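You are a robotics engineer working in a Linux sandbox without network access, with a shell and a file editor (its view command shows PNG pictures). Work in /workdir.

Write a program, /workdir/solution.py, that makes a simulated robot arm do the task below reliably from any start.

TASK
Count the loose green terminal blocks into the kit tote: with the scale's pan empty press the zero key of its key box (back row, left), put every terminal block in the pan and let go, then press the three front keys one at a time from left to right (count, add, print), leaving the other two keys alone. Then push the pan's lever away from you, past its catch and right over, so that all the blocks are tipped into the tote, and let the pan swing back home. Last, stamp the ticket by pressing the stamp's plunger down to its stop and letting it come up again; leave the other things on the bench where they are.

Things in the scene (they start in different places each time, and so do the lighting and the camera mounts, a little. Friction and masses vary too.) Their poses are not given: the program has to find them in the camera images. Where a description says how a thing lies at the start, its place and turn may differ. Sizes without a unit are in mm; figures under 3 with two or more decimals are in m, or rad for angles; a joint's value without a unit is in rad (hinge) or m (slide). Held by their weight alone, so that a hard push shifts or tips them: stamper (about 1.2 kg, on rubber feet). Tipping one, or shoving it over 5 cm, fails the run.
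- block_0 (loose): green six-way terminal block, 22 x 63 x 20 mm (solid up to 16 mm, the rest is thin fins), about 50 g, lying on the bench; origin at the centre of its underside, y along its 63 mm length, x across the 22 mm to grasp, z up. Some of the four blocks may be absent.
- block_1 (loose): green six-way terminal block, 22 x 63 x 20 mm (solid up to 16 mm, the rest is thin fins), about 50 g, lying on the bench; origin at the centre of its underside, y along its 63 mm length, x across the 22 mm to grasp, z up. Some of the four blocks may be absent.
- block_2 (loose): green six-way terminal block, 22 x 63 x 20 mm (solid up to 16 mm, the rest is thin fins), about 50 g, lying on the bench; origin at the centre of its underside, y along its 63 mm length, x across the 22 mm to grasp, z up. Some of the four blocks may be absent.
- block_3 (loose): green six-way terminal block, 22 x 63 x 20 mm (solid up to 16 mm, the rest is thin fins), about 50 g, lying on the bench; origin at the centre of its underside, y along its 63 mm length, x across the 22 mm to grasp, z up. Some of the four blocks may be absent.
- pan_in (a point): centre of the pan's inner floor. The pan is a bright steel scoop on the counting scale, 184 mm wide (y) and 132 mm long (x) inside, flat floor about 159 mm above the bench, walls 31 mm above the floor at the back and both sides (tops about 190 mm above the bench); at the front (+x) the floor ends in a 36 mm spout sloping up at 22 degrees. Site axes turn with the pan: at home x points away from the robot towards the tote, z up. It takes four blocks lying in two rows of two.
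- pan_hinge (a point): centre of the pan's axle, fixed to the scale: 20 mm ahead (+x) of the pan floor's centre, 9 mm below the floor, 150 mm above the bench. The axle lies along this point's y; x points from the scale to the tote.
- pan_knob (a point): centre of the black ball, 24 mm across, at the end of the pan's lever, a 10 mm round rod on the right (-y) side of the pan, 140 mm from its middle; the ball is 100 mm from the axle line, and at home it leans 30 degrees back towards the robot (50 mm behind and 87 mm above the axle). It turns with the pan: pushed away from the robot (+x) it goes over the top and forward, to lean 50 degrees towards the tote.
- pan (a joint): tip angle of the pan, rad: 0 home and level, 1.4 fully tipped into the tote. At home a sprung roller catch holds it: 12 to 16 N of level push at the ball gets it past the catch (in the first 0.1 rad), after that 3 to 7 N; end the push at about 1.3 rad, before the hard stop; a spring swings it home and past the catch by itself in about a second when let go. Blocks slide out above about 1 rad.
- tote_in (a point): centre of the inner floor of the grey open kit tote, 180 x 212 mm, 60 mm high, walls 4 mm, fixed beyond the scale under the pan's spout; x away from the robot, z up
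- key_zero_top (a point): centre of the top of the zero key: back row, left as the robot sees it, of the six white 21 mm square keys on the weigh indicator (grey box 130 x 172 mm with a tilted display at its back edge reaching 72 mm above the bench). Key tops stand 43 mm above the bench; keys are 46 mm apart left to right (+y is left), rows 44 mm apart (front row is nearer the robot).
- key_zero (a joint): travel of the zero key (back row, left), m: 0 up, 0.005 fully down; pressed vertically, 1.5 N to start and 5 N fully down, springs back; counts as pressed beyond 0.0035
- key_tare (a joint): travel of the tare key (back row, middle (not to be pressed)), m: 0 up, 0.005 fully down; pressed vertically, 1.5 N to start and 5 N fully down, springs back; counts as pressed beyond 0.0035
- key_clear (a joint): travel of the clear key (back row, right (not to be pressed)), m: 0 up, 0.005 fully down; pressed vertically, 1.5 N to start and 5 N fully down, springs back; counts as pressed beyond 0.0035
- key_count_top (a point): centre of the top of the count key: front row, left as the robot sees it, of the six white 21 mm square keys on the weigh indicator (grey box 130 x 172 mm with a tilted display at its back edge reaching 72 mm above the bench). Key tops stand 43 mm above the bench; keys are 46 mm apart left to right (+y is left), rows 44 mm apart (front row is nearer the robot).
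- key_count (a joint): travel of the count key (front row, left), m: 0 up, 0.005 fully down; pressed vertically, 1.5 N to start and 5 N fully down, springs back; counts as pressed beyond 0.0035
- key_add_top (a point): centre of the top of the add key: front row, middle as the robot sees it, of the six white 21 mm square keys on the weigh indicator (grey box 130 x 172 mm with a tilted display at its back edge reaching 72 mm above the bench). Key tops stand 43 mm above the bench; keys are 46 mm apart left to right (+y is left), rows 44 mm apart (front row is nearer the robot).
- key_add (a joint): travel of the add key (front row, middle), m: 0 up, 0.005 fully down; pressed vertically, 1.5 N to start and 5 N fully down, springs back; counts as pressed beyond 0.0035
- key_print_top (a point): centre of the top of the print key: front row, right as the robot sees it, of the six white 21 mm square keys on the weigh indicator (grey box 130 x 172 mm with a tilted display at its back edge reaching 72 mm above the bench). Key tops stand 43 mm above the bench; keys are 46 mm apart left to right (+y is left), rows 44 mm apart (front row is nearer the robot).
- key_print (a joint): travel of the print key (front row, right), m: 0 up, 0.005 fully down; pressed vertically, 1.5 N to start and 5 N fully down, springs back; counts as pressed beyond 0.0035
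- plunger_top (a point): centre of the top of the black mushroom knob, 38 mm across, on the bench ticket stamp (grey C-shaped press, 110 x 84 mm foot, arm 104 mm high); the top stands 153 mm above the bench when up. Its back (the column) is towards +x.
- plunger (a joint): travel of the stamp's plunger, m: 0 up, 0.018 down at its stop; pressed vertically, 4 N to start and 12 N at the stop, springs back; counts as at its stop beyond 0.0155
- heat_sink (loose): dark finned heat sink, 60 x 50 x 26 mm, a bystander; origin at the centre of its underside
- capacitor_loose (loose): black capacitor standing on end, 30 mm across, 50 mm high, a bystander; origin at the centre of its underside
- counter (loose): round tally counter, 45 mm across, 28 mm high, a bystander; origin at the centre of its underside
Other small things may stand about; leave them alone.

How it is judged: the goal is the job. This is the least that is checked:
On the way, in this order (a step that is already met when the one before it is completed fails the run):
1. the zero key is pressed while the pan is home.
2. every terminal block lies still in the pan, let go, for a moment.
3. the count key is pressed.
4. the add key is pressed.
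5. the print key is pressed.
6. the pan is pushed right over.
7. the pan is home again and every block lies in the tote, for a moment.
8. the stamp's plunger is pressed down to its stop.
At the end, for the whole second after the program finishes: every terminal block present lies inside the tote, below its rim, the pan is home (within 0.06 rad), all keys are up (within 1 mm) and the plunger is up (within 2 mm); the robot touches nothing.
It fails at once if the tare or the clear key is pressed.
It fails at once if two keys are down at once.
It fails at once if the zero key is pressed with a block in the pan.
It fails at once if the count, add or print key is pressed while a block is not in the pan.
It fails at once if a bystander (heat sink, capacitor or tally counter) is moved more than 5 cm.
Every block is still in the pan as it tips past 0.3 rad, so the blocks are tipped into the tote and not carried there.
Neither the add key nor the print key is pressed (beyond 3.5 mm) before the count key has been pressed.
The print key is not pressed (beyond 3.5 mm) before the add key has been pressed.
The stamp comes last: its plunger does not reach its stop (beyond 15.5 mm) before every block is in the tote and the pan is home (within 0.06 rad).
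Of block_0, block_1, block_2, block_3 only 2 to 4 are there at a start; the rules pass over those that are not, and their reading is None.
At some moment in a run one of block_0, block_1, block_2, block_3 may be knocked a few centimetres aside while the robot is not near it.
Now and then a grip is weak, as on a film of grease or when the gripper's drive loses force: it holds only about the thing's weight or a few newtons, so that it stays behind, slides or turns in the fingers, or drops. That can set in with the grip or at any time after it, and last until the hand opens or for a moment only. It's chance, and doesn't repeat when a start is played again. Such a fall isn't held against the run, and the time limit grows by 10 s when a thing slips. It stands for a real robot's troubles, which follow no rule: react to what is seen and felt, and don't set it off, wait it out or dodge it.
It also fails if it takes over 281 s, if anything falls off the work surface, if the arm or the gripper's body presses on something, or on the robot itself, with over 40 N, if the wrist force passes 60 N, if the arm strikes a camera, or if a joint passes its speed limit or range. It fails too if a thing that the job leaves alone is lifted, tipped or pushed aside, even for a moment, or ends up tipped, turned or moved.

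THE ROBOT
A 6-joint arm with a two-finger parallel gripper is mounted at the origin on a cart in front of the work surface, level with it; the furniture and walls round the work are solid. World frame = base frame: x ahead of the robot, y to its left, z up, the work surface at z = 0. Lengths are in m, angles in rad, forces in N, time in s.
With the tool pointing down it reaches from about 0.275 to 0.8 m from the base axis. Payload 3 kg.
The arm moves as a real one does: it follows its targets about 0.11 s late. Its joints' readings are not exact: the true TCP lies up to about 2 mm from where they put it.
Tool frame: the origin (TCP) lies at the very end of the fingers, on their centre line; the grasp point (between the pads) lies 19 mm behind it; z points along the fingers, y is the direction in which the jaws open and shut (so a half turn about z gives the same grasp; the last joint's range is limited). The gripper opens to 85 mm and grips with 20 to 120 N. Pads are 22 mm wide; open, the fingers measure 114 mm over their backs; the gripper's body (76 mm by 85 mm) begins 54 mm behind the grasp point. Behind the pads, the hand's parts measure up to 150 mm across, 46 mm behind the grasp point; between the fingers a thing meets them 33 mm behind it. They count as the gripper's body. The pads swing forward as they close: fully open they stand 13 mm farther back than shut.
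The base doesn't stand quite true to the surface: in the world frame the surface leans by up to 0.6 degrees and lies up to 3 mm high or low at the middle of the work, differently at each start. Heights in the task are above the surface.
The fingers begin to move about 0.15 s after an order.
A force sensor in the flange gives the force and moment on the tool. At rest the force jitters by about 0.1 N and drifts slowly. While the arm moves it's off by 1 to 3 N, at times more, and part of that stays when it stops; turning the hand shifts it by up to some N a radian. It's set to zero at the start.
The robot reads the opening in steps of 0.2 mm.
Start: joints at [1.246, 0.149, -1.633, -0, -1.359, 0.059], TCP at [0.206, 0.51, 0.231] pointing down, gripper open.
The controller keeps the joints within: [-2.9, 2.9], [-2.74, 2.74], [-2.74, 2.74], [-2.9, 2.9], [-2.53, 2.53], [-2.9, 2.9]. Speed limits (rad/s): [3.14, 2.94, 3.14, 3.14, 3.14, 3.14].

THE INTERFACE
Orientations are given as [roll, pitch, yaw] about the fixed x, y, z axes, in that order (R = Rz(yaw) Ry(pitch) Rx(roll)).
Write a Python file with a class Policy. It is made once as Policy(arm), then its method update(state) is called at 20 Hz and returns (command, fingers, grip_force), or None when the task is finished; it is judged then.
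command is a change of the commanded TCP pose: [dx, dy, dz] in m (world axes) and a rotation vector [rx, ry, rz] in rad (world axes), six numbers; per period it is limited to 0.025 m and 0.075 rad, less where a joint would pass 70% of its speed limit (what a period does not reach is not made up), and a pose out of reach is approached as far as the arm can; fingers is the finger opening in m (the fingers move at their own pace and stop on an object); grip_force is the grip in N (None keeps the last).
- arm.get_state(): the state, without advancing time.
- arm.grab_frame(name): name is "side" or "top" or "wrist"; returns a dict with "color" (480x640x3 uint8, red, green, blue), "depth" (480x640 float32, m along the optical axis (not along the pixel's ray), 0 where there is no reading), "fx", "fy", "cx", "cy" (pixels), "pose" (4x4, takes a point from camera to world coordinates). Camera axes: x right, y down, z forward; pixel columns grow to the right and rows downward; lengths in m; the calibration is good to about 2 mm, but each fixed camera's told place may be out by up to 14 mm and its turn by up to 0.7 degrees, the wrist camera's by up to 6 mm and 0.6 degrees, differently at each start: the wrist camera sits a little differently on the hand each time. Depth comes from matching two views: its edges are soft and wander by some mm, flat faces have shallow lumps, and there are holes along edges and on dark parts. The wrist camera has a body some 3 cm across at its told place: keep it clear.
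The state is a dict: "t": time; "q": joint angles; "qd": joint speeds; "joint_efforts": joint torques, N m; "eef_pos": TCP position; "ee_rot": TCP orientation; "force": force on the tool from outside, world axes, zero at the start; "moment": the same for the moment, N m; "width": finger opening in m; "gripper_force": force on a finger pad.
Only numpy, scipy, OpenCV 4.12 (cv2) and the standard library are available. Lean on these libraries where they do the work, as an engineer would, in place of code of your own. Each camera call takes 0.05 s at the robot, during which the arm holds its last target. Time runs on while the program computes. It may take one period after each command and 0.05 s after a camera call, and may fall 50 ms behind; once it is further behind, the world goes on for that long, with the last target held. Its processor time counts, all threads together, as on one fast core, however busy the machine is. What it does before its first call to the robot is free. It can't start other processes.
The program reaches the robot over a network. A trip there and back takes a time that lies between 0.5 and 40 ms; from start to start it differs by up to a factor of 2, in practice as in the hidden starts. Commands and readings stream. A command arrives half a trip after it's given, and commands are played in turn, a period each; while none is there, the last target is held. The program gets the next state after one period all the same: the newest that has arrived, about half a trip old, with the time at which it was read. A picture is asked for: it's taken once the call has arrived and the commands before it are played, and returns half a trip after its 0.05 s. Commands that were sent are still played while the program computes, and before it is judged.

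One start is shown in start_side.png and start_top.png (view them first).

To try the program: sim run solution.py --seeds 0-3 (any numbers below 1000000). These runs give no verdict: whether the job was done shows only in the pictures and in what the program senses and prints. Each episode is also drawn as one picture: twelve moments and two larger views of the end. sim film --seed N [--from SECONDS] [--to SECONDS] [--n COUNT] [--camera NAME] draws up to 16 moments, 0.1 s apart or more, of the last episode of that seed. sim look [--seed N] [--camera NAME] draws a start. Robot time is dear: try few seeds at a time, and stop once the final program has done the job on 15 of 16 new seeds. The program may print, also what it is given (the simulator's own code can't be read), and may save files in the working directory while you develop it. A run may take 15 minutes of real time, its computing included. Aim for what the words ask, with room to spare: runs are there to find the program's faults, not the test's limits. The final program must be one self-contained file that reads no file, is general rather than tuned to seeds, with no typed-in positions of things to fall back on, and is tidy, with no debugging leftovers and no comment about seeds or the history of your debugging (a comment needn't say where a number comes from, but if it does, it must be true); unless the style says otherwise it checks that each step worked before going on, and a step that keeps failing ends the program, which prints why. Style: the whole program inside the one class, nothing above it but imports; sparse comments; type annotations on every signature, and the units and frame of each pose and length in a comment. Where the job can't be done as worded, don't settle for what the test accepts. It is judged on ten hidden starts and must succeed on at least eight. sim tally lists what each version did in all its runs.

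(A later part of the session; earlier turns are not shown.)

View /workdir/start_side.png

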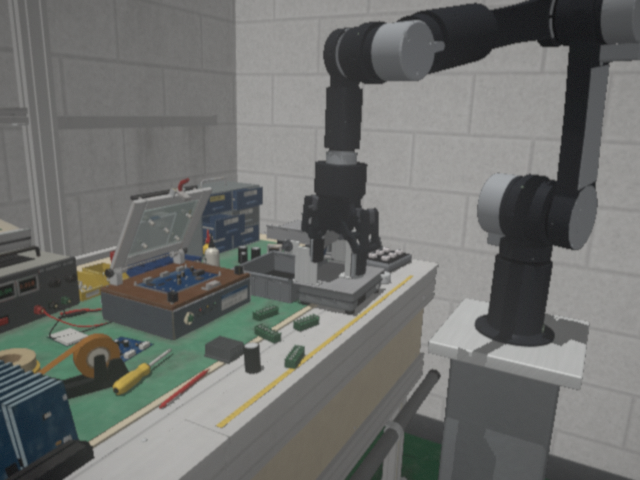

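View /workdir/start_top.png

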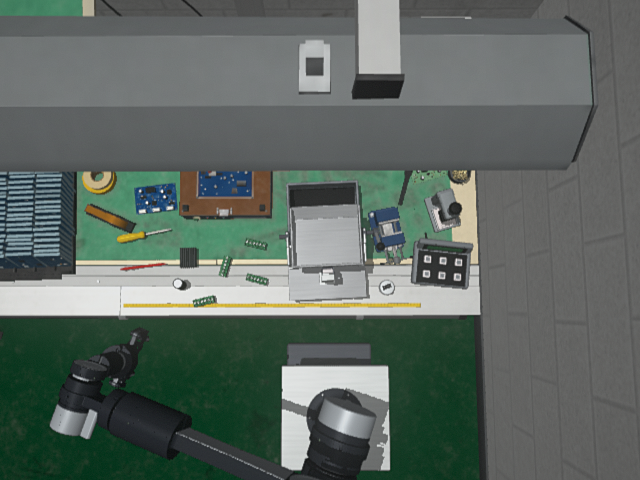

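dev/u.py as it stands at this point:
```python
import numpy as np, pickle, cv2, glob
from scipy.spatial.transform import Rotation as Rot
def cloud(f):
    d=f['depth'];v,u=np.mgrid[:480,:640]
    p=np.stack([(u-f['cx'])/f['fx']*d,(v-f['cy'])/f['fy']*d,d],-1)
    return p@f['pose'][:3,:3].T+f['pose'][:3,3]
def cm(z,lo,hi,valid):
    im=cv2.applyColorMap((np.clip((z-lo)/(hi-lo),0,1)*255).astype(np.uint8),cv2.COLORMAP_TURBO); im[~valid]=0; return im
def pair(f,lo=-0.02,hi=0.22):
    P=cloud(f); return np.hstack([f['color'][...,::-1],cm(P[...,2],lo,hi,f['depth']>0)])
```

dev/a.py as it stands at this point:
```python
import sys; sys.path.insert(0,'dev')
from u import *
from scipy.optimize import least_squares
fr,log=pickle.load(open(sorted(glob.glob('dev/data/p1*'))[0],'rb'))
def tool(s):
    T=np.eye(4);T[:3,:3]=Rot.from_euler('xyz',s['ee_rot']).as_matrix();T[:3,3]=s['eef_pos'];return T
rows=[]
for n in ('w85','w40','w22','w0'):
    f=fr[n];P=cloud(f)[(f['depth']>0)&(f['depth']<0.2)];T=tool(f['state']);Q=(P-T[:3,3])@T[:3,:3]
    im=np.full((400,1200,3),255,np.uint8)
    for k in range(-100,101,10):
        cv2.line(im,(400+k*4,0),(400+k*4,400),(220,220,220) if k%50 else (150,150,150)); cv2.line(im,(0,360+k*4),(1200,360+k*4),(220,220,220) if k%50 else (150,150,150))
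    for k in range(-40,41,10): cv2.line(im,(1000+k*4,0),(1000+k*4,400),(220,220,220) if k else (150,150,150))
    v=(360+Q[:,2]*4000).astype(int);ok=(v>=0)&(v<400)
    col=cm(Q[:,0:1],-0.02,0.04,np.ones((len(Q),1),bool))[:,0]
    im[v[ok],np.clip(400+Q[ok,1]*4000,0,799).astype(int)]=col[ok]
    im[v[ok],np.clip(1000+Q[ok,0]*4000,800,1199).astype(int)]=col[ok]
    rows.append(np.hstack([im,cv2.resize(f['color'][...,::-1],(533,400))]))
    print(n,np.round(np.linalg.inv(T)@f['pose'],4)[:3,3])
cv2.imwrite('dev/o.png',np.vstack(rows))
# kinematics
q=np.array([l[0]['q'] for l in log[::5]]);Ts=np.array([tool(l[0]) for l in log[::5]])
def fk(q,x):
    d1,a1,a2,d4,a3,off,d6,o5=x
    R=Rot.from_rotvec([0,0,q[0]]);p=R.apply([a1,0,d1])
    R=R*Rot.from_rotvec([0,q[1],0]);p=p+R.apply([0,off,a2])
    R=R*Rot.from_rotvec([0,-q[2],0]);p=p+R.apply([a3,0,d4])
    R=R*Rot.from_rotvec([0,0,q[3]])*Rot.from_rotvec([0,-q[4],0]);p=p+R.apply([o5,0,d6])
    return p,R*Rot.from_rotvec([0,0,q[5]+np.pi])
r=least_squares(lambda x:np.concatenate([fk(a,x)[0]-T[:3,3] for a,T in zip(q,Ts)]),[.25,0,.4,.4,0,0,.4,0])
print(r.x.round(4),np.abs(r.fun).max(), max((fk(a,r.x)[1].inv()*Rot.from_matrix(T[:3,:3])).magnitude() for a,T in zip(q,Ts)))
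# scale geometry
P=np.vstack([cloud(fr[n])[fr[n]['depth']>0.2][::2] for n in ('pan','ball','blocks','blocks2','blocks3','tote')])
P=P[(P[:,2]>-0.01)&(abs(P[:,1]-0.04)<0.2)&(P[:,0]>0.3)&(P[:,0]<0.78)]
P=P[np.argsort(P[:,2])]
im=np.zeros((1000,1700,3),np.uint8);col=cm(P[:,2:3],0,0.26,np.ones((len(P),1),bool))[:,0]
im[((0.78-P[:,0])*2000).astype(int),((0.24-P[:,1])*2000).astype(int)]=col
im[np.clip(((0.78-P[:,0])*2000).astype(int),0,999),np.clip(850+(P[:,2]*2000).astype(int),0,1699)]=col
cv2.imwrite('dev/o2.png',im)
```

```bash
cd /workdir; cat > solution.py <<'E'
from collections.abc import Generator, Sequence
from itertools import permutations, product
from types import SimpleNamespace
from typing import Any

import cv2
import numpy as np
from scipy.ndimage import uniform_filter1d
from scipy.optimize import least_squares
from scipy.spatial.distance import cdist
from scipy.spatial.transform import Rotation


class Policy:
    """Counts the terminal blocks into the tote and stamps the ticket.

    Units are m, rad, N and s. Points and poses are in the world frame unless a comment says otherwise.
    A pose is the TCP's [x, y, z, roll, pitch, yaw], with roll near pi and yaw not wrapped.
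    A height is measured from the bench. The pan frame has its origin at the centre of the pan's floor.
    """

    Steps = Generator[np.ndarray, None, Any]  # yields one command a period

    PERIOD = 0.05  # s
    GRIP = 30.0  # N
    TRIES = 3
    CELL = 0.001  # m, side of a cell in plan-view masks
    TRAVEL_Z = 0.31  # m, world z of the TCP that clears everything on the bench
    CARRY_Z = 0.27  # m, world z of the TCP that takes a block over the pan's wall
    APPROACH = 0.10  # m, straight run along the tool's z before a grasp

    BLOCK_WIDTH, BLOCK_LENGTH, BLOCK_TOP = 0.022, 0.063, 0.0175  # m, block frame; the top as depth shows it
    PAN_FLOOR, PAN_WALL = 0.159, 0.031  # m, height of the floor, and of the walls over the floor
    PAN_HALF = np.array([0.066, 0.092])  # m, pan frame, half the floor
    HINGE = np.array([0.020, -0.140, -0.009])  # m, pan frame, where the lever meets the axle
    LEVER, BALL_RADIUS = 0.100, 0.012  # m
    LEVER_HOME, TIPPED = -np.pi / 6, 1.3  # rad, the lever's lean at home and the pan's angle when tipped
    KEY_HEIGHT, KEY_TRAVEL = 0.043, 0.005  # m
    KEY_NAMES = ("zero", "tare", "clear", "count", "add", "print")
    KEY_GRID = np.array(list(product((0.022, -0.022), (0.046, 0.0, -0.046))))  # m, key box frame
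    KNOB_HEIGHT, KNOB_TRAVEL = 0.153, 0.018  # m
    PAD_HALF = 0.011  # m, tool frame, half a pad's width along x

    def __init__(self, arm: Any) -> None:
        self.arm = arm
        self.state = arm.get_state()
        self.pose = self.measured_pose(0.0)  # commanded pose
        self.opening = 0.085  # m
        self.mount = np.eye(4)  # true wrist camera frame to told wrist camera frame
        self.bench = np.zeros(3)  # the bench is z = a x + b y + c
        self.pan = np.zeros(3)  # centre of the pan's floor
        self.pan_yaw = 0.0
        self.keys = np.zeros((6, 3))  # centres of the key tops
        self.knob = np.zeros(3)  # top of the stamp's knob
        self.fixtures = np.zeros((0, 3))  # points on the tall things round the work
        self.total = 0  # blocks known to be there
        self.job = self.run()

    def update(self, state: dict) -> tuple[np.ndarray, float, float] | None:
        self.state = state
        command = next(self.job, None)
        return None if command is None else (command, self.opening, self.GRIP)

    # ---- The job ----

    def run(self) -> Steps:
        try:
            yield from self.survey()
            stop = yield from self.press_key("zero", 0.009)
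            self.correct_height(stop + self.KEY_TRAVEL - self.keys[0, 2])
            yield from self.load_pan()
            for name in ("count", "add", "print"):
                yield from self.press_key(name, 0.002)
            yield from self.tip_pan()
            yield from self.stamp()
            print(f"Done: {self.total} blocks counted into the tote and the ticket stamped.")
        except RuntimeError as why:
            print(f"Stopped: {why}.")
            yield from self.move([self.raised(self.pose, self.TRAVEL_Z)], 0.1, np.inf)
        yield from self.wait(0.3)

    def survey(self) -> Steps:
        """Finds everything, checks that the pan is empty and calibrates the wrist camera."""
        points = self.look("top").points
        reach = np.hypot(points[:, 0], points[:, 1])
        patches = self.blobs(points[(abs(points[:, 2] - self.PAN_FLOOR - 0.01) < 0.035) & (abs(reach - 0.55) < 0.25)])
        if not patches:
            raise RuntimeError("the scale's pan is not in sight")
        self.pan = np.r_[max(patches, key=lambda patch: patch.area).centre, self.PAN_FLOOR]
        self.total = len((yield from self.view_bench()).blocks)
        if (yield from self.view_pan()).blocks:
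            raise RuntimeError("the pan is not empty, so the scale can't be zeroed")

        keys = knob = None
        for x, y in product((-0.35, -0.45, -0.25), (-0.11, 0.04)):  # m, pan frame, right of the scale
            view = yield from self.view_from(self.down(self.from_pan([y, x, 0.0]), self.TRAVEL_Z))
            self.fit_bench(view)
            self.remember(view)
            keys = self.find_keys(view) if keys is None else keys
            knob = self.find_knob(view) if knob is None else knob
            if keys is not None and knob is not None:
                break
        else:
            raise RuntimeError("the key box or the stamp is not in sight")
        self.keys, self.knob = keys, knob
        yield from self.calibrate()

    def calibrate(self) -> Steps:
        """Fits the wrist camera's mounting so that the keys and the bench agree from three sides."""
        centre, seen, views = self.keys.mean(0), [], []
        for yaw in (-2.4, -1.2, 0.0):
            spot = centre - 0.02 * np.array([np.cos(yaw), np.sin(yaw), 0.0])
            view = yield from self.view_from(self.down(spot, self.KNOB_HEIGHT + 0.06, yaw))
            self.fit_bench(view)
            keys = self.find_keys(view)
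            if keys is not None:
                normal = np.r_[-self.bench[:2], 1.0] @ view.camera[:3, :3]  # camera frame
                seen.append((view.camera, (keys - view.camera[:3, 3]) @ view.camera[:3, :3], normal))
                views.append(view)
        if len(seen) < 2:
            raise RuntimeError("the keys could not be seen from two sides")

        def mount(x: np.ndarray) -> np.ndarray:
            matrix = np.eye(4)
            matrix[:3, :3], matrix[:3, 3] = Rotation.from_rotvec(x[:3]).as_matrix(), x[3:]
            return matrix

        def features(x: np.ndarray) -> np.ndarray:
            cameras = [(camera @ mount(x), keys, normal) for camera, keys, normal in seen]
            return np.array([np.vstack([keys @ camera[:3, :3].T + camera[:3, 3], 0.6 * camera[:3, :3] @ normal])
                             for camera, keys, normal in cameras])

        def misfit(x: np.ndarray) -> np.ndarray:
            found = features(x)
            return np.r_[(found - found.mean(0)).ravel(), 0.05 * x[:3], 0.1 * x[3:]]

        fit = least_squares(misfit, np.zeros(6), x_scale=0.01)
        if abs(fit.fun).max() > 0.004:
            raise RuntimeError("the views of the keys disagree")
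        self.mount = mount(fit.x)
        self.keys = features(fit.x).mean(0)[:6]
        self.fixtures = np.zeros((0, 3))
        for view in views:
            change = view.camera @ self.mount @ np.linalg.inv(view.camera)
            view.solid = view.solid @ change[:3, :3].T + change[:3, 3]
            self.remember(view)

    def correct_height(self, rise: float) -> None:
        """Takes in that things were felt `rise` m higher than the wrist camera saw them."""
        self.mount[:3, 3] += rise * self.look().camera[2, :3]
        self.keys[:, 2] += rise
        self.fixtures[:, 2] += rise

    def press_key(self, name: str, slack: float) -> Steps:
        top = self.keys[self.KEY_NAMES.index(name)]
        return (yield from self.press(f"{name} key", top, self.KEY_TRAVEL, 9.0, slack))

    def press(self, name: str, top: np.ndarray, travel: float, force: float, slack: float) -> Steps:
        """Presses with shut fingers to a stop expected `travel` +- `slack` m under `top`; returns its z."""
        self.opening = 0.0
        around = self.fixtures[np.linalg.norm(self.fixtures - top, axis=1) > 0.03]
        poses = [self.down(top, top[2] - travel, yaw) for yaw in np.radians(np.arange(-150, 91, 15))]
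        pose = max(poses, key=lambda pose: min(self.clearance(pose, 0.0, around), 0.015)
                   - 0.002 * abs(pose[5] - self.pose[5]))
        above = self.raised(pose, top[2] + 0.012 + slack)
        if np.linalg.norm(above[:2] - self.pose[:2]) < 0.06 and abs(above[5] - self.pose[5]) < 0.01:
            yield from self.go([above], 0.1)
        else:
            yield from self.travel(above)
        for _ in range(self.TRIES):
            yield from self.settle()
            rest = self.state["force"].copy()
            stopped = yield from self.move([self.raised(pose, pose[2] + slack + 0.002)], 0.02, force, rest)
            if not stopped:
                stopped = yield from self.move([self.raised(pose, pose[2] - slack - 0.004)], 0.005, force, rest)
            stop = self.state["eef_pos"][2]
            yield from self.move([above], 0.06, np.inf)
            if stopped and abs(stop - pose[2]) < slack:
                return stop
        raise RuntimeError(f"the {name} did not go down to its stop")

    def load_pan(self) -> Steps:
        """Moves blocks until all of them are seen lying in the pan."""
        self.opening = 0.085
        pan = yield from self.view_pan()
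        setbacks = 0
        while setbacks < 2 * self.TRIES:
            view = yield from self.view_bench()
            loose = view.blocks
            if not loose:
                view = pan = yield from self.view_pan()
                loose = [block for block in pan.blocks if not self.lies_in_pan(block)]
                if not loose and len(pan.blocks) >= max(self.total, 1):
                    self.total = len(pan.blocks)
                    return
            if not loose:
                view = yield from self.search()
                loose = view.blocks
            grasps = [self.plan_grasp(block, view.solid) for block in loose]
            grasp = max(grasps, key=lambda grasp: grasp.score, default=None)
            done = grasp is not None and (yield from self.pick(grasp)) and (yield from self.place(grasp, pan))
            setbacks = 0 if done and view is not pan else setbacks + 1
            yield from self.let_go()
            if done:
                pan = yield from self.view_pan()
        raise RuntimeError("not every block could be found and put in the pan")

    def search(self) -> Steps:
        """Looks all round the scale for a block that has got away."""
        for spot in ([-0.16, 0.0], [0.11, 0.0], [-0.12, 0.2], [0.06, 0.2], [-0.08, 0.45], [-0.06, -0.2]):  # m, pan frame
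            view = yield from self.view_from(self.down(self.from_pan([*spot, 0.0]), self.TRAVEL_Z))
            view.blocks = [block for block in self.find_blocks(view) if not self.over_pan(block.top)]
            if view.blocks:
                break
        return view

    def pick(self, grasp: SimpleNamespace) -> Steps:
        if grasp.clearance < 0.0:
            print("There is no room to grasp a block.")
            return False
        self.opening = grasp.opening
        yield from self.travel(self.backed(grasp.pose, self.APPROACH), self.CARRY_Z)
        yield from self.settle()
        view = self.look()
        same = [block for block in self.find_blocks(view) if np.linalg.norm(block.top - grasp.block.top) < 0.008]
        if not same or (abs(np.sin(same[0].yaw - grasp.block.yaw)) > 0.2 and not grasp.block.upright):
            print("A block has moved: looking again.")
            return False
        grasp.pose[:3] += same[0].top - grasp.block.top
        grasp.block = same[0]
        if self.clearance(grasp.pose, grasp.opening, self.without(view.solid, grasp.block)) < -0.002:
            print("Something is in the way of a grasp: looking again.")
            return False
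        yield from self.go([self.backed(grasp.pose, 0.03)], 0.15)
        yield from self.settle()
        if (yield from self.move([grasp.pose], 0.03, 7.0)):
            print("The fingers met something on the way down: looking again.")
            return False
        yield from self.wait(0.15)
        yield from self.set_fingers(0.0)
        grasp.width = self.state["width"]
        if abs(grasp.width - grasp.span) > 0.007:
            print("A grasp missed: looking again.")
            self.opening = grasp.opening
            return False
        return True

    def place(self, grasp: SimpleNamespace, pan: SimpleNamespace) -> Steps:
        pose = self.plan_place(grasp, pan.solid)
        clear = self.backed(self.pose, self.APPROACH)
        over = self.raised(pose, self.CARRY_Z)
        path = [clear, self.raised(clear, max(clear[2], self.CARRY_Z)), over]
        if not (yield from self.go(path, 0.2, grasp.width)):
            print("A block slipped out of the fingers: looking for it.")
            return False
        yield from self.settle()
        pose = self.plan_place(grasp, np.vstack([pan.solid, self.look().solid]))
        if (yield from self.go([self.raised(pose, self.CARRY_Z), self.raised(pose, pose[2] + 0.04)], 0.15, grasp.width)):
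            yield from self.wait(0.2)
            yield from self.move([pose], 0.025, 5.0)
            yield from self.wait(0.15)
        return True

    def let_go(self) -> Steps:
        if self.opening == 0.0:
            yield from self.set_fingers(min(self.state["width"] + 0.012, 0.085))
        if self.pose[2] < self.CARRY_Z - 0.01:
            yield from self.move([self.backed(self.pose, 0.06)], 0.15, np.inf)

    def tip_pan(self) -> Steps:
        for _ in range(self.TRIES):
            view = yield from self.view_pan()
            ball = self.find_ball(view.points, self.ball_at(0.0))
            if ball is None:
                raise RuntimeError("the lever's ball is not at home")
            offset = ball - self.ball_at(0.0)
            self.opening = 0.0
            start = self.push_pose(0.0, offset, 0.015)
            yield from self.travel(start)
            yield from self.settle()
            rest = self.state["force"].copy()
            arc = [self.push_pose(angle, offset) for angle in np.linspace(0.0, self.TIPPED, 27)]
            jammed = (yield from self.move(arc[:4], 0.02, 35.0, rest)) or (
                yield from self.move(arc[4:], 0.045, 25.0, rest))
            angle = 0.0
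            for _ in range(0 if jammed else self.TRIES):
                yield from self.wait(0.8)
                angle, empty = self.inspect_tipped(offset)
                if empty and angle > self.TIPPED - 0.04:
                    break
                nudge = np.clip(self.TIPPED + 0.04 - angle, 0.0, 0.08) * self.LEVER * np.cos(self.TIPPED + self.LEVER_HOME)
                yield from self.move([self.pose + np.r_[self.from_pan([nudge, 0, 0]) - self.pan, 0, 0, 0]], 0.01, 15.0, rest)
            away = self.pose + np.r_[self.from_pan([-0.07, 0.0, 0.08]) - self.pan, 0.0, 0.0, 0.0]
            yield from self.move([away], 0.4, np.inf)
            self.opening = 0.085
            yield from self.wait(1.0)
            view = yield from self.view_pan()
            if angle > self.TIPPED - 0.12 and not view.blocks:
                break
        else:
            raise RuntimeError("the pan could not be tipped empty")
        if self.find_ball(view.points, self.ball_at(0.0) + offset, 0.005) is None:
            raise RuntimeError("the pan did not swing home")
        yield from self.check_tote()

    def inspect_tipped(self, offset: np.ndarray) -> tuple[float, bool]:
        """The pan's angle while it is held over, and whether the blocks have left it."""
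        view = self.look(beyond=-np.inf)
        ahead = self.rotation(self.pose).inv().apply(view.points - self.pose[:3])[:, 0] > self.PAD_HALF + 0.003
        ball = self.find_ball(view.points[ahead], self.ball_at(self.TIPPED) + offset)
        if ball is None:
            return 0.0, False
        arm = self.to_pan(ball - offset) - self.HINGE
        green = self.to_pan(view.green)
        held = (abs(green[:, :2]) < self.PAN_HALF).all(1) & (green[:, 2] > -0.08)
        return np.arctan2(arm[0], arm[2]) - self.LEVER_HOME, held.sum() < 150

    def check_tote(self) -> Steps:
        pose = self.down(self.from_pan([0.13, 0.0, 0.0]), self.TRAVEL_Z - 0.03, self.pan_yaw)
        pose[4] = 0.2
        view = yield from self.view_from(pose)
        tops = [self.to_pan(block.top) for block in self.find_blocks(view)]
        inside = [abs(x - 0.10) < 0.10 and abs(y) < 0.106 and z + self.PAN_FLOOR < 0.075 for x, y, z in tops]
        if not all(inside):
            raise RuntimeError("a block has landed outside the tote")

    def stamp(self) -> Steps:
        spot = self.down(self.knob - [0.03, 0.0, 0.0], self.KNOB_HEIGHT + 0.08)
        view = yield from self.view_from(spot)
        self.fit_bench(view)
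        knob = self.find_knob(view)
        if knob is None:
            raise RuntimeError("the stamp's knob is not in sight")
        yield from self.press("stamp's plunger", knob, self.KNOB_TRAVEL, 17.0, 0.0025)
        self.opening = 0.085
        yield from self.go([self.raised(self.pose, spot[2]), spot], 0.15)
        yield from self.settle()
        after = self.find_knob(self.look())
        if after is None or after[2] < knob[2] - 0.002:
            raise RuntimeError("the stamp's plunger did not come up again")

    # ---- Planning ----

    def plan_grasp(self, block: SimpleNamespace, solid: np.ndarray) -> SimpleNamespace:
        """The plainest grasp with room round it: across the block if possible, else leaning or end to end."""
        around = self.without(np.vstack([solid, self.fixtures]), block)
        around = around[(np.linalg.norm(around[:, :2] - block.top[:2], axis=1) < 0.2) & (self.height(around) > 0.005)]
        ways = [(0.0, 0.0, self.BLOCK_WIDTH, 0.042, (0.0, 0.01, -0.01)),  # cost, turn, span, opening, shifts
                (0.002, 0.0, self.BLOCK_WIDTH, 0.033, (0.0, 0.01, -0.01)),
                (0.003, np.pi / 2, self.BLOCK_WIDTH if block.upright else self.BLOCK_LENGTH, 0.078, (0.0, 0.004, -0.004))]
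        options = []
        for (cost, turn, span, opening, shifts), half, pitch, roll in product(
                ways, range(-2, 3), (0.0, 0.2, -0.2, 0.35, -0.35, 0.5, -0.5), (0.0, 0.12, -0.12)):
            yaw = block.yaw + turn + half * np.pi
            if abs(yaw - np.arctan2(block.top[1], block.top[0])) > 2.5 or (roll and span > 0.03):
                continue
            lift = self.PAD_HALF * abs(np.sin(pitch)) + (opening / 2 + 0.007) * abs(np.sin(roll))
            for shift in shifts:
                tips = block.top + [shift * np.cos(yaw), shift * np.sin(yaw), lift + 0.004 - self.BLOCK_TOP]
                pose = self.backed(np.r_[tips, np.pi + roll, pitch, yaw], -self.setback(span))
                pose[:2] += self.rotation(pose).apply([0.0, 0.0, 0.004])[:2]
                if 0.3 < np.hypot(*self.backed(pose, 0.4)[:2]) < 0.72:  # m, the wrist's distance from the base axis
                    price = cost + 0.005 * abs(pitch) + 0.025 * abs(roll) + 0.1 * abs(shift) + 0.0002 * abs(yaw)
                    options.append((price, pose, span, opening))
        best = SimpleNamespace(score=-np.inf, clearance=-np.inf)
        ample = 0.010  # m of clearance beyond which more is worth nothing
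        for price, pose, span, opening in sorted(options, key=lambda option: option[0]):
            if ample - price <= best.score:
                break
            clearance = min(self.clearance(pose, opening, around), ample)
            if clearance - price > best.score:
                clear = self.backed(pose, self.APPROACH)
                clearance = min(clearance, *(self.clearance(self.raised(clear, clear[2] + rise), opening, around)
                                             for rise in (0.03, 0.06, 0.09)))
            if clearance - price > best.score:
                best = SimpleNamespace(score=clearance - price, clearance=clearance, pose=pose, span=span,
                                       opening=opening, block=block)
        return best

    def plan_place(self, grasp: SimpleNamespace, solid: np.ndarray) -> np.ndarray:
        """The pose that lays the held block on a free part of the pan's floor, in two rows of two if it can."""
        local = self.to_pan(solid)
        near = (abs(local[:, :2]) < 0.17).all(1) & (local[:, 2] > 0.008)
        around, outline = solid[near], local[near & (local[:, 2] < 0.07), :2]
        slots = np.array(list(product((-0.027, 0.027), (-0.045, 0.045))))  # m, pan frame
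        options = []
        for x, y, quarter in product(np.linspace(-0.036, 0.036, 9), np.linspace(-0.06, 0.06, 9), range(-2, 3)):
            turn = self.pan_yaw + quarter * np.pi / 2 - grasp.pose[5]
            if abs(grasp.pose[5] + turn) < 2.5:
                along_y = (quarter % 2 == 1) == (grasp.span < 0.03)
                price = 0.08 * cdist([[x, y]], slots).min() + 0.0003 * abs(turn) + (0.0 if along_y else 0.003)
                options.append((price, np.array([x, y]), turn, along_y))
        best, best_score, ample = None, -np.inf, 0.007
        for price, spot, turn, along_y in sorted(options, key=lambda option: option[0]):
            if ample - price <= best_score:
                break
            half = np.array([self.BLOCK_WIDTH, self.BLOCK_LENGTH])[::1 if along_y else -1] / 2
            room = min((abs(outline - spot) - half).max(1).min(initial=ample), (self.PAN_HALF - abs(spot) - half).min())
            if room - price <= best_score:
                continue
            top = self.from_pan([*spot, (self.BLOCK_LENGTH if grasp.block.upright else self.BLOCK_TOP) + 0.001])
            hold = Rotation.from_rotvec([0.0, 0.0, turn]).apply(grasp.pose[:3] - grasp.block.top)
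            pose = np.r_[top + hold, np.pi, grasp.pose[4], grasp.pose[5] + turn]
            score = min(room, self.clearance(pose, grasp.span + 0.012, around)) - price
            if score > best_score:
                best, best_score = pose, score
        if grasp.block.upright:
            best[4] -= np.copysign(0.5, best[4])  # let go leaning, it falls flat
        return best

    def clearance(self, pose: np.ndarray, opening: float, points: np.ndarray) -> float:
        """The least gap in m between the points and the hand, swept back along its z."""
        x, y, z = self.rotation(pose).inv().apply(points - pose[:3]).T if len(points) else np.zeros((3, 0))
        half, back = opening / 2, self.setback(opening)
        boxes = [(0.0, self.PAD_HALF, half + 0.0145, 0.6 * back),  # m, tool frame: mid x, half x, half y, -z of the end
                 (0.0, 0.016, half + 0.031, back + 0.042),
                 (0.0, 0.016, min(half + 0.040, 0.078), back + 0.055),
                 (0.0, 0.022, 0.062 + 0.2 * opening, 0.068),
                 (0.0, 0.041, 0.046, 0.070),
                 (0.060, 0.036, 0.025, 0.120),
                 (0.0, 0.055, 0.055, 0.170)]
        return min(np.maximum(np.maximum(abs(x - mid) - half_x, abs(y) - half_y), z + end).min(initial=1.0)
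                   for mid, half_x, half_y, end in boxes)

    @staticmethod
    def setback(opening: float) -> float:
        """How far in m the fingertips stand behind the TCP at this opening."""
        return 0.057 - np.sqrt(0.057 ** 2 - (opening / 2 - 0.005) ** 2)

    def ball_at(self, angle: float) -> np.ndarray:
        lean = self.LEVER_HOME + angle
        return self.from_pan(self.HINGE + self.LEVER * np.array([np.sin(lean), 0.0, np.cos(lean)]))

    def push_pose(self, angle: float, offset: np.ndarray, gap: float = 0.0) -> np.ndarray:
        """The side of the shut fingers `gap` m behind the ball, leaning so that their tips clear the rod."""
        pose = np.r_[self.ball_at(angle) + offset, np.pi, 0.35 * angle / self.TIPPED, self.pan_yaw]
        pose[:3] += self.rotation(pose).apply([-self.BALL_RADIUS - self.PAD_HALF - gap, 0.0, 0.010])
        return pose

    # ---- Seeing ----

    def view_from(self, pose: np.ndarray) -> Steps:
        yield from self.travel(pose, open_on_top=True)
        yield from self.settle()
        return self.look()

    def view_bench(self) -> Steps:
        """Looks at the bench left of the scale; the view's blocks are those outside the pan."""
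        view = yield from self.view_from(self.down(self.pan + [-0.06, 0.28, 0.0], self.TRAVEL_Z))
        self.fit_bench(view)
        view.blocks = [block for block in self.find_blocks(view) if not self.over_pan(block.top)]
        self.remember(view)
        return view

    def view_pan(self) -> Steps:
        """Looks at the pan and measures where it is; the view's blocks are those in or on it."""
        for _ in range(self.TRIES):
            view = yield from self.view_from(self.down(self.pan + [-0.015, -0.025, 0.0], self.TRAVEL_Z + 0.02))
            self.fit_bench(view)
            if self.fit_pan(view):
                view.blocks = [block for block in self.find_blocks(view) if self.over_pan(block.top)]
                self.remember(view)
                return view
            yield from self.wait(0.5)
        raise RuntimeError("the pan is not level at home")

    def look(self, name: str = "wrist", beyond: float = 0.035) -> SimpleNamespace:
        """Takes a picture as world points, without what lies less than `beyond` m past the fingertips."""
        frame = self.arm.grab_frame(name)
        camera = frame["pose"] @ self.mount if name == "wrist" else frame["pose"]
        depth = cv2.medianBlur(frame["depth"], 5)
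        rows, columns = np.indices(depth.shape, np.float32)
        rays = np.dstack([(columns - frame["cx"]) / frame["fx"], (rows - frame["cy"]) / frame["fy"], np.ones_like(depth)])
        points = cv2.transform(rays.astype(np.float32) * depth[..., None], camera[:3])
        valid = depth > 0
        if name == "wrist":
            axis = self.rotation(self.pose).apply([0.0, 0.0, 1.0])
            hand = valid & (rows > 270) & ((points - self.pose[:3]) @ axis < beyond)
            valid &= cv2.dilate(hand.astype(np.uint8), np.ones((15, 15))) == 0
            # Soft edges leave a veil of false points behind whatever is in front.
            valid &= depth - cv2.erode(np.where(depth > 0, depth, np.float32(9)), np.ones((5, 5))) < 0.009
        valid &= points[..., 2] > -0.03
        red, green, blue = np.moveaxis(cv2.blur(frame["color"], (3, 3)).astype(np.float32), 2, 0)
        is_green = (green > 1.3 * red + 3) & (green > 1.15 * blue + 2)
        return SimpleNamespace(camera=camera, points=points[valid], green=points[valid & is_green],
                               solid=self.thinned(points[::2, ::2][valid[::2, ::2]]))

    @staticmethod
    def thinned(points: np.ndarray) -> np.ndarray:
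        """One of the points from each 3 mm cube."""
        cubes = np.floor(points / 0.003).astype(np.int64) @ [1 << 32, 1 << 16, 1]
        return points[np.unique(cubes, return_index=True)[1]]

    def remember(self, view: SimpleNamespace) -> None:
        tall = view.solid[self.height(view.solid) > 0.052]
        for block in getattr(view, "blocks", []):
            tall = self.without(tall, block)
        inside = (abs(self.to_pan(tall)[:, :2]) < self.PAN_HALF - 0.006).all(1)
        self.fixtures = self.thinned(np.vstack([self.fixtures, tall[~inside]]))

    def fit_bench(self, view: SimpleNamespace) -> None:
        points = view.points[::11]
        points = points[abs(points[:, 2]) < 0.02]
        if len(points) < 500:
            raise RuntimeError("the bench is not in sight")
        terms = np.c_[points[:, :2], np.ones(len(points))]
        self.bench = np.array([0.0, 0.0, np.median(points[:, 2])])
        for band in (0.006, 0.003, 0.002, 0.0015):  # m
            on = abs(self.height(points)) < band
            self.bench = np.linalg.lstsq(terms[on], points[on, 2], rcond=None)[0]

    def fit_pan(self, view: SimpleNamespace) -> bool:
        points = view.points[np.linalg.norm(view.points[:, :2] - self.pan[:2], axis=1) < 0.17]
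        floors = self.blobs(points[abs(self.height(points) - self.PAN_FLOOR) < 0.006])
        floor = max(floors, key=lambda patch: patch.area, default=None)
        if floor is None or floor.area < 0.012:
            return False
        level = np.median(floor.points[:, 2])
        rim = points[abs(points[:, 2] - level - self.PAN_WALL) < 0.005, :2]

        def misfit(x: np.ndarray) -> np.ndarray:
            along, across = ((rim - x[:2]) @ self.turn(x[2])).T
            sides, back = abs(across) - self.PAN_HALF[1] - 0.0015, along + self.PAN_HALF[0] + 0.0015
            return np.where(abs(sides) < abs(back), sides, back)

        if len(rim) < 300:
            return False
        rim = rim[::len(rim) // 300]
        fit = least_squares(misfit, np.r_[floor.centre, self.pan_yaw], loss="soft_l1", f_scale=0.002)
        fit = least_squares(misfit, fit.x, loss="cauchy", f_scale=0.002)
        if np.median(abs(fit.fun)) > 0.003:
            return False
        self.pan, self.pan_yaw = np.r_[fit.x[:2], level], fit.x[2]
        return True

    def find_keys(self, view: SimpleNamespace) -> np.ndarray | None:
        raised = view.points[abs(self.height(view.points) - self.KEY_HEIGHT) < 0.0045]
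        tops = np.array([np.r_[patch.centre, np.percentile(patch.points[:, 2], 70)]
                         for patch in self.blobs(raised, 5) if 0.0002 < patch.area < 0.0007]).reshape(-1, 3)
        diagonal = self.KEY_GRID[0] - self.KEY_GRID[5]
        for first, last in permutations(tops[:, :2], 2):
            yaw = np.arctan2(*(first - last)[::-1]) - np.arctan2(*diagonal[::-1])
            gaps = cdist((first + last) / 2 + self.KEY_GRID @ self.turn(yaw).T, tops[:, :2])
            if np.cos(yaw) > 0.3 and gaps.min(1).max() < 0.005:
                return tops[gaps.argmin(1)]
        return None

    def find_knob(self, view: SimpleNamespace) -> np.ndarray | None:
        points = view.points[abs(self.height(view.points) - self.KNOB_HEIGHT + 0.002) < 0.010]
        for patch in self.blobs(points):
            if 0.0007 < patch.area < 0.0015 and max(patch.mask.shape) * self.CELL < 0.046 and abs(
                    self.to_pan(patch.points[0])[1]) > 0.17:
                middle = np.linalg.norm(patch.points[:, :2] - patch.centre, axis=1) < 0.007
                if middle.any():
                    return np.r_[patch.centre, np.median(patch.points[middle, 2])]
        return None

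    def find_ball(self, points: np.ndarray, guess: np.ndarray, within: float = 0.015) -> np.ndarray | None:
        """The centre of the lever's ball, if it is `within` m of the guess."""
        points = points[np.linalg.norm(points - guess, axis=1) < 0.022]
        if len(points) < 80:
            return None
        points = points[points[:, 2] > np.percentile(points[:, 2], 97) - 0.009]
        start = np.r_[np.median(points[:, :2], axis=0), points[:, 2].max() - self.BALL_RADIUS]
        fit = least_squares(lambda centre: np.linalg.norm(points - centre, axis=1) - self.BALL_RADIUS, start,
                            loss="cauchy", f_scale=0.001)
        return fit.x if np.linalg.norm(fit.x - guess) < within else None

    def find_blocks(self, view: SimpleNamespace) -> list[SimpleNamespace]:
        """Each block as the centre of its top, the yaw of its length and whether it stands on end."""
        green = view.green[self.height(view.green) > 0.010]
        green = green[np.linalg.norm(green[:, :2] - self.keys[:, :2].mean(0), axis=1) > 0.12]
        aloft = self.height(green) > 0.12
        blocks = []
        for patch in self.blobs(green[aloft]) + self.blobs(green[~aloft]):
            mask, before = patch.mask.astype(np.float32), len(blocks)
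            while mask.sum() > 600:
                cover, cell, yaw = self.match_outline(mask)
                centre = patch.corner + cell * self.CELL
                points = patch.points[self.within(patch.points, centre, yaw, 0.0)]
                if cover < 0.5 or len(points) < 30:
                    break
                along = (points[:, :2] - centre) @ self.turn(yaw)[:, 0]
                level = points[:, 2] - np.polyfit(along, points[:, 2], 1)[0] * along
                blocks.append(SimpleNamespace(top=np.r_[centre, np.percentile(level, 70)], yaw=yaw, upright=False))
                cells = np.indices(mask.shape).reshape(2, -1).T * self.CELL + patch.corner
                mask[self.within(cells, centre, yaw, 0.002).reshape(mask.shape)] = 0.0
            top = np.r_[patch.centre, np.percentile(patch.points[:, 2], 90)]
            support = self.pan[2] if self.over_pan(top) else top[2] - self.height(top)
            if len(blocks) == before and patch.area > 0.0002 and abs(top[2] - support - self.BLOCK_LENGTH) < 0.006:
                yaw = np.radians(cv2.minAreaRect(np.argwhere(patch.mask).astype(np.float32))[2])
                blocks.append(SimpleNamespace(top=top, yaw=yaw, upright=True))
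        return blocks

    def match_outline(self, mask: np.ndarray) -> tuple[float, np.ndarray, float]:
        """Lays a block's outline on a plan-view mask: the share of it covered, its cell and its yaw."""
        cells = (np.indices((77, 77)).reshape(2, -1).T - 38) * self.CELL

        def match(yaw: float) -> tuple[float, float, np.ndarray, float]:
            body, core, ring = (self.within(cells, np.zeros(2), yaw, grow).reshape(77, 77) for grow in (0.0, -0.003, 0.003))
            kernel = (body + 0.5 * core - 0.3 * ring).astype(np.float32)
            score = cv2.GaussianBlur(cv2.filter2D(mask, -1, kernel, borderType=cv2.BORDER_CONSTANT), (0, 0), 1.5)
            row, column = np.unravel_index(score.argmax(), score.shape)
            return score[row, column], score[row, column] / kernel[body].sum(), np.array([row, column]), yaw

        coarse = max(map(match, np.radians(np.arange(-90, 90, 10))), key=lambda found: found[0])
        return max(map(match, coarse[3] + np.radians(np.arange(-6, 7, 1.5))), key=lambda found: found[0])[1:]

    def blobs(self, points: np.ndarray, size: int = 9) -> list[SimpleNamespace]:
        """Patches of the points in plan view, with gaps and slivers under `size` cells taken out."""
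        points = points[np.hypot(points[:, 0], points[:, 1]) < 0.9]
        if not len(points):
            return []
        corner = points[:, :2].min(0) - size * self.CELL
        cells = np.rint((points[:, :2] - corner) / self.CELL).astype(int)
        mask = np.zeros(cells.max(0) + size + 1, np.uint8)
        mask[tuple(cells.T)] = 1
        disc = cv2.getStructuringElement(cv2.MORPH_ELLIPSE, (size, size))
        mask = cv2.morphologyEx(cv2.morphologyEx(mask, cv2.MORPH_CLOSE, disc), cv2.MORPH_OPEN, disc)
        _, labels, stats, centres = cv2.connectedComponentsWithStats(mask)
        owner = labels[tuple(cells.T)]
        return [SimpleNamespace(points=points[owner == label], area=area * self.CELL ** 2,
                                centre=corner + centres[label, ::-1] * self.CELL,
                                mask=labels[row:row + rows, column:column + columns] == label,
                                corner=corner + np.array([row, column]) * self.CELL)
                for label, (column, row, columns, rows, area) in enumerate(stats) if label and (owner == label).any()]

    # ---- Geometry ----

    def height(self, points: np.ndarray) -> np.ndarray:
        return points[..., 2] - points[..., :2] @ self.bench[:2] - self.bench[2]

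    def to_pan(self, points: np.ndarray) -> np.ndarray:
        return (points - self.pan) @ Rotation.from_euler("z", self.pan_yaw).as_matrix()

    def from_pan(self, point: Sequence[float]) -> np.ndarray:
        return self.pan + Rotation.from_euler("z", self.pan_yaw).apply(point)

    def over_pan(self, point: np.ndarray) -> bool:
        local = self.to_pan(point)
        return bool(local[2] > 0.0 and (abs(local[:2]) < self.PAN_HALF + 0.04).all())

    def lies_in_pan(self, block: SimpleNamespace) -> bool:
        local = self.to_pan(block.top)
        return bool(local[2] < 0.027 and (abs(local[:2]) < self.PAN_HALF - 0.004).all())

    def within(self, points: np.ndarray, centre: np.ndarray, yaw: float, grow: float) -> np.ndarray:
        """Which points lie, in plan view, inside a block's outline grown by `grow` m."""
        local = (points[:, :2] - centre[:2]) @ self.turn(yaw)
        return (abs(local) <= np.array([self.BLOCK_LENGTH, self.BLOCK_WIDTH]) / 2 + grow).all(1)

    def without(self, points: np.ndarray, block: SimpleNamespace) -> np.ndarray:
        """The points above the bench, less those on the block and on what it lies on."""
        own = self.within(points, block.top, block.yaw, 0.004) & (points[:, 2] < block.top[2] + 0.012)
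        return points[~own & (points[:, 2] > block.top[2] - self.BLOCK_TOP + 0.006)]

    @staticmethod
    def turn(yaw: float) -> np.ndarray:
        return np.array([[np.cos(yaw), -np.sin(yaw)], [np.sin(yaw), np.cos(yaw)]])

    @staticmethod
    def rotation(pose: np.ndarray) -> Rotation:
        return Rotation.from_euler("xyz", pose[3:])

    @staticmethod
    def down(point: np.ndarray, z: float, yaw: float = 0.0) -> np.ndarray:
        return np.array([point[0], point[1], z, np.pi, 0.0, yaw])

    @staticmethod
    def raised(pose: np.ndarray, z: float) -> np.ndarray:
        return np.r_[pose[:2], z, pose[3:]]

    def backed(self, pose: np.ndarray, distance: float) -> np.ndarray:
        """The pose drawn back by `distance` m along the tool's z."""
        return np.r_[pose[:3] - self.rotation(pose).apply([0.0, 0.0, distance]), pose[3:]]

    # ---- Moving ----

    def measured_pose(self, yaw: float) -> np.ndarray:
        """The pose the joints report, with its yaw taken nearest to `yaw`."""
        near = np.array([np.pi, 0.0, yaw])
        return np.r_[self.state["eef_pos"], near + (self.state["ee_rot"] - near + np.pi) % (2 * np.pi) - np.pi]

    def step_to(self, pose: np.ndarray) -> np.ndarray:
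        command = np.r_[pose[:3] - self.pose[:3], (self.rotation(pose) * self.rotation(self.pose).inv()).as_rotvec()]
        self.pose = pose.copy()
        return command

    def profile(self, path: Sequence[np.ndarray], speed: float) -> np.ndarray:
        """One pose a period along the path at `speed` m/s, with its ends and corners rounded off."""
        path = np.array([self.pose, *path])
        legs = np.diff(path, axis=0)
        lengths, turns = np.linalg.norm(legs[:, :3], axis=1), np.linalg.norm(legs[:, 3:], axis=1)
        times = np.r_[0.0, np.cumsum(np.max([lengths / speed, turns / 1.3, (2.5 * lengths + turns) / 1.9], axis=0))]
        ramp = 1 + 2 * int(np.clip(15 * speed, 1, 4))  # periods
        ticks = np.arange(1 - ramp // 2, np.ceil(times[-1] / self.PERIOD) + ramp // 2 + 1) * self.PERIOD
        poses = np.column_stack([np.interp(ticks, times, values) for values in path.T])
        return uniform_filter1d(poses, ramp, axis=0, mode="nearest")

    def move(self, path: Sequence[np.ndarray], speed: float, limit: float, rest: np.ndarray | None = None) -> Steps:
        """Follows the path; stops and returns True if the force gets `limit` N away from `rest`."""
        rest = self.state["force"].copy() if rest is None else rest
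        for pose in self.profile(path, speed):
            if np.linalg.norm(self.state["force"] - rest) > limit:
                yield self.step_to(self.measured_pose(self.pose[5]))
                return True
            yield self.step_to(pose)
        return False

    def go(self, path: Sequence[np.ndarray], speed: float, held: float = 0.0) -> Steps:
        """Follows a path through free air; returns False if a thing `held` m wide leaves the fingers."""
        rest = self.state["force"].copy()
        for pose in self.profile(path, speed):
            if np.linalg.norm(self.state["force"] - rest) > 25.0:
                yield self.step_to(self.measured_pose(self.pose[5]))
                raise RuntimeError("the hand ran into something")
            if self.state["width"] < min(held - 0.008, 0.012):
                return False
            yield self.step_to(pose)
        return True

    def travel(self, pose: np.ndarray, z: float = TRAVEL_Z, open_on_top: bool = False) -> Steps:
        """Goes to the pose by way of height z, unless both are above the stamp and well clear of the scale."""
        if max(self.to_pan(np.array([self.pose[:3], pose[:3]]))[:, 1]) < -0.27:
            z = self.KNOB_HEIGHT + 0.06
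        z = max(z, min(self.pose[2], pose[2]))
        up = self.raised(self.pose, max(z, self.pose[2]))
        if open_on_top and self.opening < 0.085:
            yield from self.go([up], 0.3)
            self.opening = 0.085
        yield from self.go([up, self.raised(pose, max(z, pose[2])), pose], 0.3)

    def settle(self) -> Steps:
        """Waits for the arm to catch up, and makes up what the controller left out."""
        for _ in range(self.TRIES):
            for period in range(20):
                yield np.zeros(6)
                if period >= 4 and abs(self.state["qd"]).max() < 0.012:
                    break
            goal, reached = self.pose, self.measured_pose(self.pose[5])
            if np.linalg.norm(goal[:3] - reached[:3]) < 0.003 and abs(goal[3:] - reached[3:]).max() < 0.015:
                return
            self.pose = reached
            yield from self.go([goal], 0.1)
        raise RuntimeError("the arm can't reach its target")

    def set_fingers(self, opening: float) -> Steps:
        self.opening = opening
        yield from self.wait(0.3)
        for _ in range(30):
            before = self.state["width"]
            yield from self.wait(0.1)
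            if abs(self.state["width"] - before) < 0.0003:
                return

    def wait(self, seconds: float) -> Steps:
        for _ in range(round(seconds / self.PERIOD)):
            yield np.zeros(6)
E
cat > dev/off.py <<'E'
import sys,time; sys.path[:0]=['dev','.']
from u import *
from solution import Policy
np.set_printoptions(precision=4,suppress=True,linewidth=160)
class Arm:
    def __init__(s,f): s.f=f
    def get_state(s): return s.f['state']
    def grab_frame(s,n): return s.f
def at(p,f,**k):
    p.arm.f=f;p.state=f['state'];p.pose=p.measured_pose(0.0);return p.look(**k)
E
cat > dev/a.py <<'E'
import sys; sys.path.insert(0,'dev')
from off import *
fr,log=pickle.load(open(sorted(glob.glob('dev/data/p1*'))[0],'rb'))
p=Policy(Arm(fr['top']))
g=p.survey(); next(g); print('pan coarse',p.pan)
for n in ('pan','ball','tote'):
    t=time.time();v=at(p,fr[n]);t1=time.time();p.fit_bench(v);print(n,p.bench,p.fit_pan(v),p.pan,p.pan_yaw,p.ball_at(0),p.find_ball(v.points,p.ball_at(0)),t1-t,time.time()-t1);p.remember(v)
for n in ('right','keys0','keys1','keys2','stamp'):
    v=at(p,fr[n]);p.fit_bench(v);k=p.find_keys(v);kn=p.find_knob(v);print(n,p.bench,None if k is None else (k.mean(0),p.height(k),k[0]-k[2]),kn,kn is not None and p.height(kn))
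    if k is not None: p.keys=k
for n in ('blocks','blocks2','blocks3','pan','right'):
    v=at(p,fr[n]);p.fit_bench(v);t=time.time();v.blocks=p.find_blocks(v);print(n,p.bench,time.time()-t)
    for b in v.blocks:
        t=time.time();g=p.plan_grasp(b,v.solid);print('  ',b,p.height(b.top));print('      ',g.pose,g.opening,g.clearance,g.score,time.time()-t)
        t=time.time();print('      ',p.plan_place(g,at(p,fr['pan']).solid),time.time()-t)
E
python3 dev/a.py
```

```text
pan coarse [0.5281 0.0466 0.159 ]
pan [ 0.0008 -0.0018  0.0045] True [0.5052 0.0409 0.1627] 0.014546348107407188 [ 0.4773 -0.0995  0.2403] [ 0.4789 -0.0983  0.2397] 0.12008976936340332 0.03507351875305176
ball [ 0.0009 -0.0001  0.005 ] True [0.5049 0.0404 0.1629] 0.03427611338923687 [ 0.4797 -0.1005  0.2405] [ 0.479  -0.0991  0.2398] 0.03732776641845703 0.02989482879638672
tote [-0.0012 -0.0018  0.0055] True [0.5068 0.0414 0.1624] 0.025308789517141515 [ 0.4804 -0.0993  0.24  ] None 0.04154324531555176 0.027035951614379883
right [0.0028 0.0011 0.0044] (array([ 0.5474, -0.3261,  0.0483]), array([0.0431, 0.0427, 0.0428, 0.0427, 0.0425, 0.0427]), array([-0.0162,  0.0888,  0.0003])) [ 0.3938 -0.3444  0.1579] 0.15276047484451988
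keys0 [0.0018 0.0017 0.0042] (array([ 0.5471, -0.3264,  0.0474]), array([0.0427, 0.0426, 0.0429, 0.0427, 0.0428, 0.0429]), array([-0.0161,  0.0903, -0.0001])) None False
keys1 [-0.      0.0086  0.0077] (array([ 0.5497, -0.3241,  0.0477]), array([0.0424, 0.0429, 0.0429, 0.0427, 0.0431, 0.043 ]), array([-0.0162,  0.0903,  0.0002])) None False
keys2 [-0.006  -0.001   0.0076] (array([ 0.5442, -0.3236,  0.0476]), array([0.0424, 0.0427, 0.0429, 0.0429, 0.0429, 0.0431]), array([-0.017 ,  0.0901, -0.0005])) None False
stamp [ 0.0031 -0.0003  0.0042] None [ 0.3912 -0.3445  0.1583] 0.15280635546330276
blocks [ 0.0027 -0.004   0.0036] 0.07503485679626465
   namespace(top=array([0.5029, 0.1934, 0.0203]), yaw=np.float64(0.0), upright=False) 0.016065537072447456
       [0.5029 0.1924 0.0063 3.1416 0.5    1.5708] 0.078 0.008600845414944762 0.002386686149585783 0.05979275703430176
       [0.4795 0.0107 0.1669 3.1416 0.5    0.0253] 0.025467395782470703
blocks2 [ 0.0043 -0.0039  0.0023] 0.07442998886108398
   namespace(top=array([0.5038, 0.1928, 0.0197]), yaw=np.float64(0.17453292519943295), upright=False) 0.016055658546581197
       [0.5044 0.1893 0.0039 3.1416 0.35   1.7453] 0.078 0.01 0.0049009341496011345 0.041022539138793945
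       [0.477  0.0107 0.165  3.1416 0.35   0.0253] 0.025117158889770508
blocks3 [ 0.002  -0.0038  0.0043] 0.07068610191345215
   namespace(top=array([0.5036, 0.1944, 0.0205]), yaw=np.float64(0.0), upright=False) 0.01587069964960957
       [0.5036 0.1963 0.0028 3.1416 0.2    1.5708] 0.078 0.005817727849499882 0.0011035685841409024 0.07202649116516113
       [0.4825 0.0108 0.1632 3.1416 0.2    0.0253] 0.023853302001953125
pan [ 0.0008 -0.0018  0.0045] 0.0014882087707519531
right [0.0028 0.0011 0.0044] 0.0005037784576416016
```

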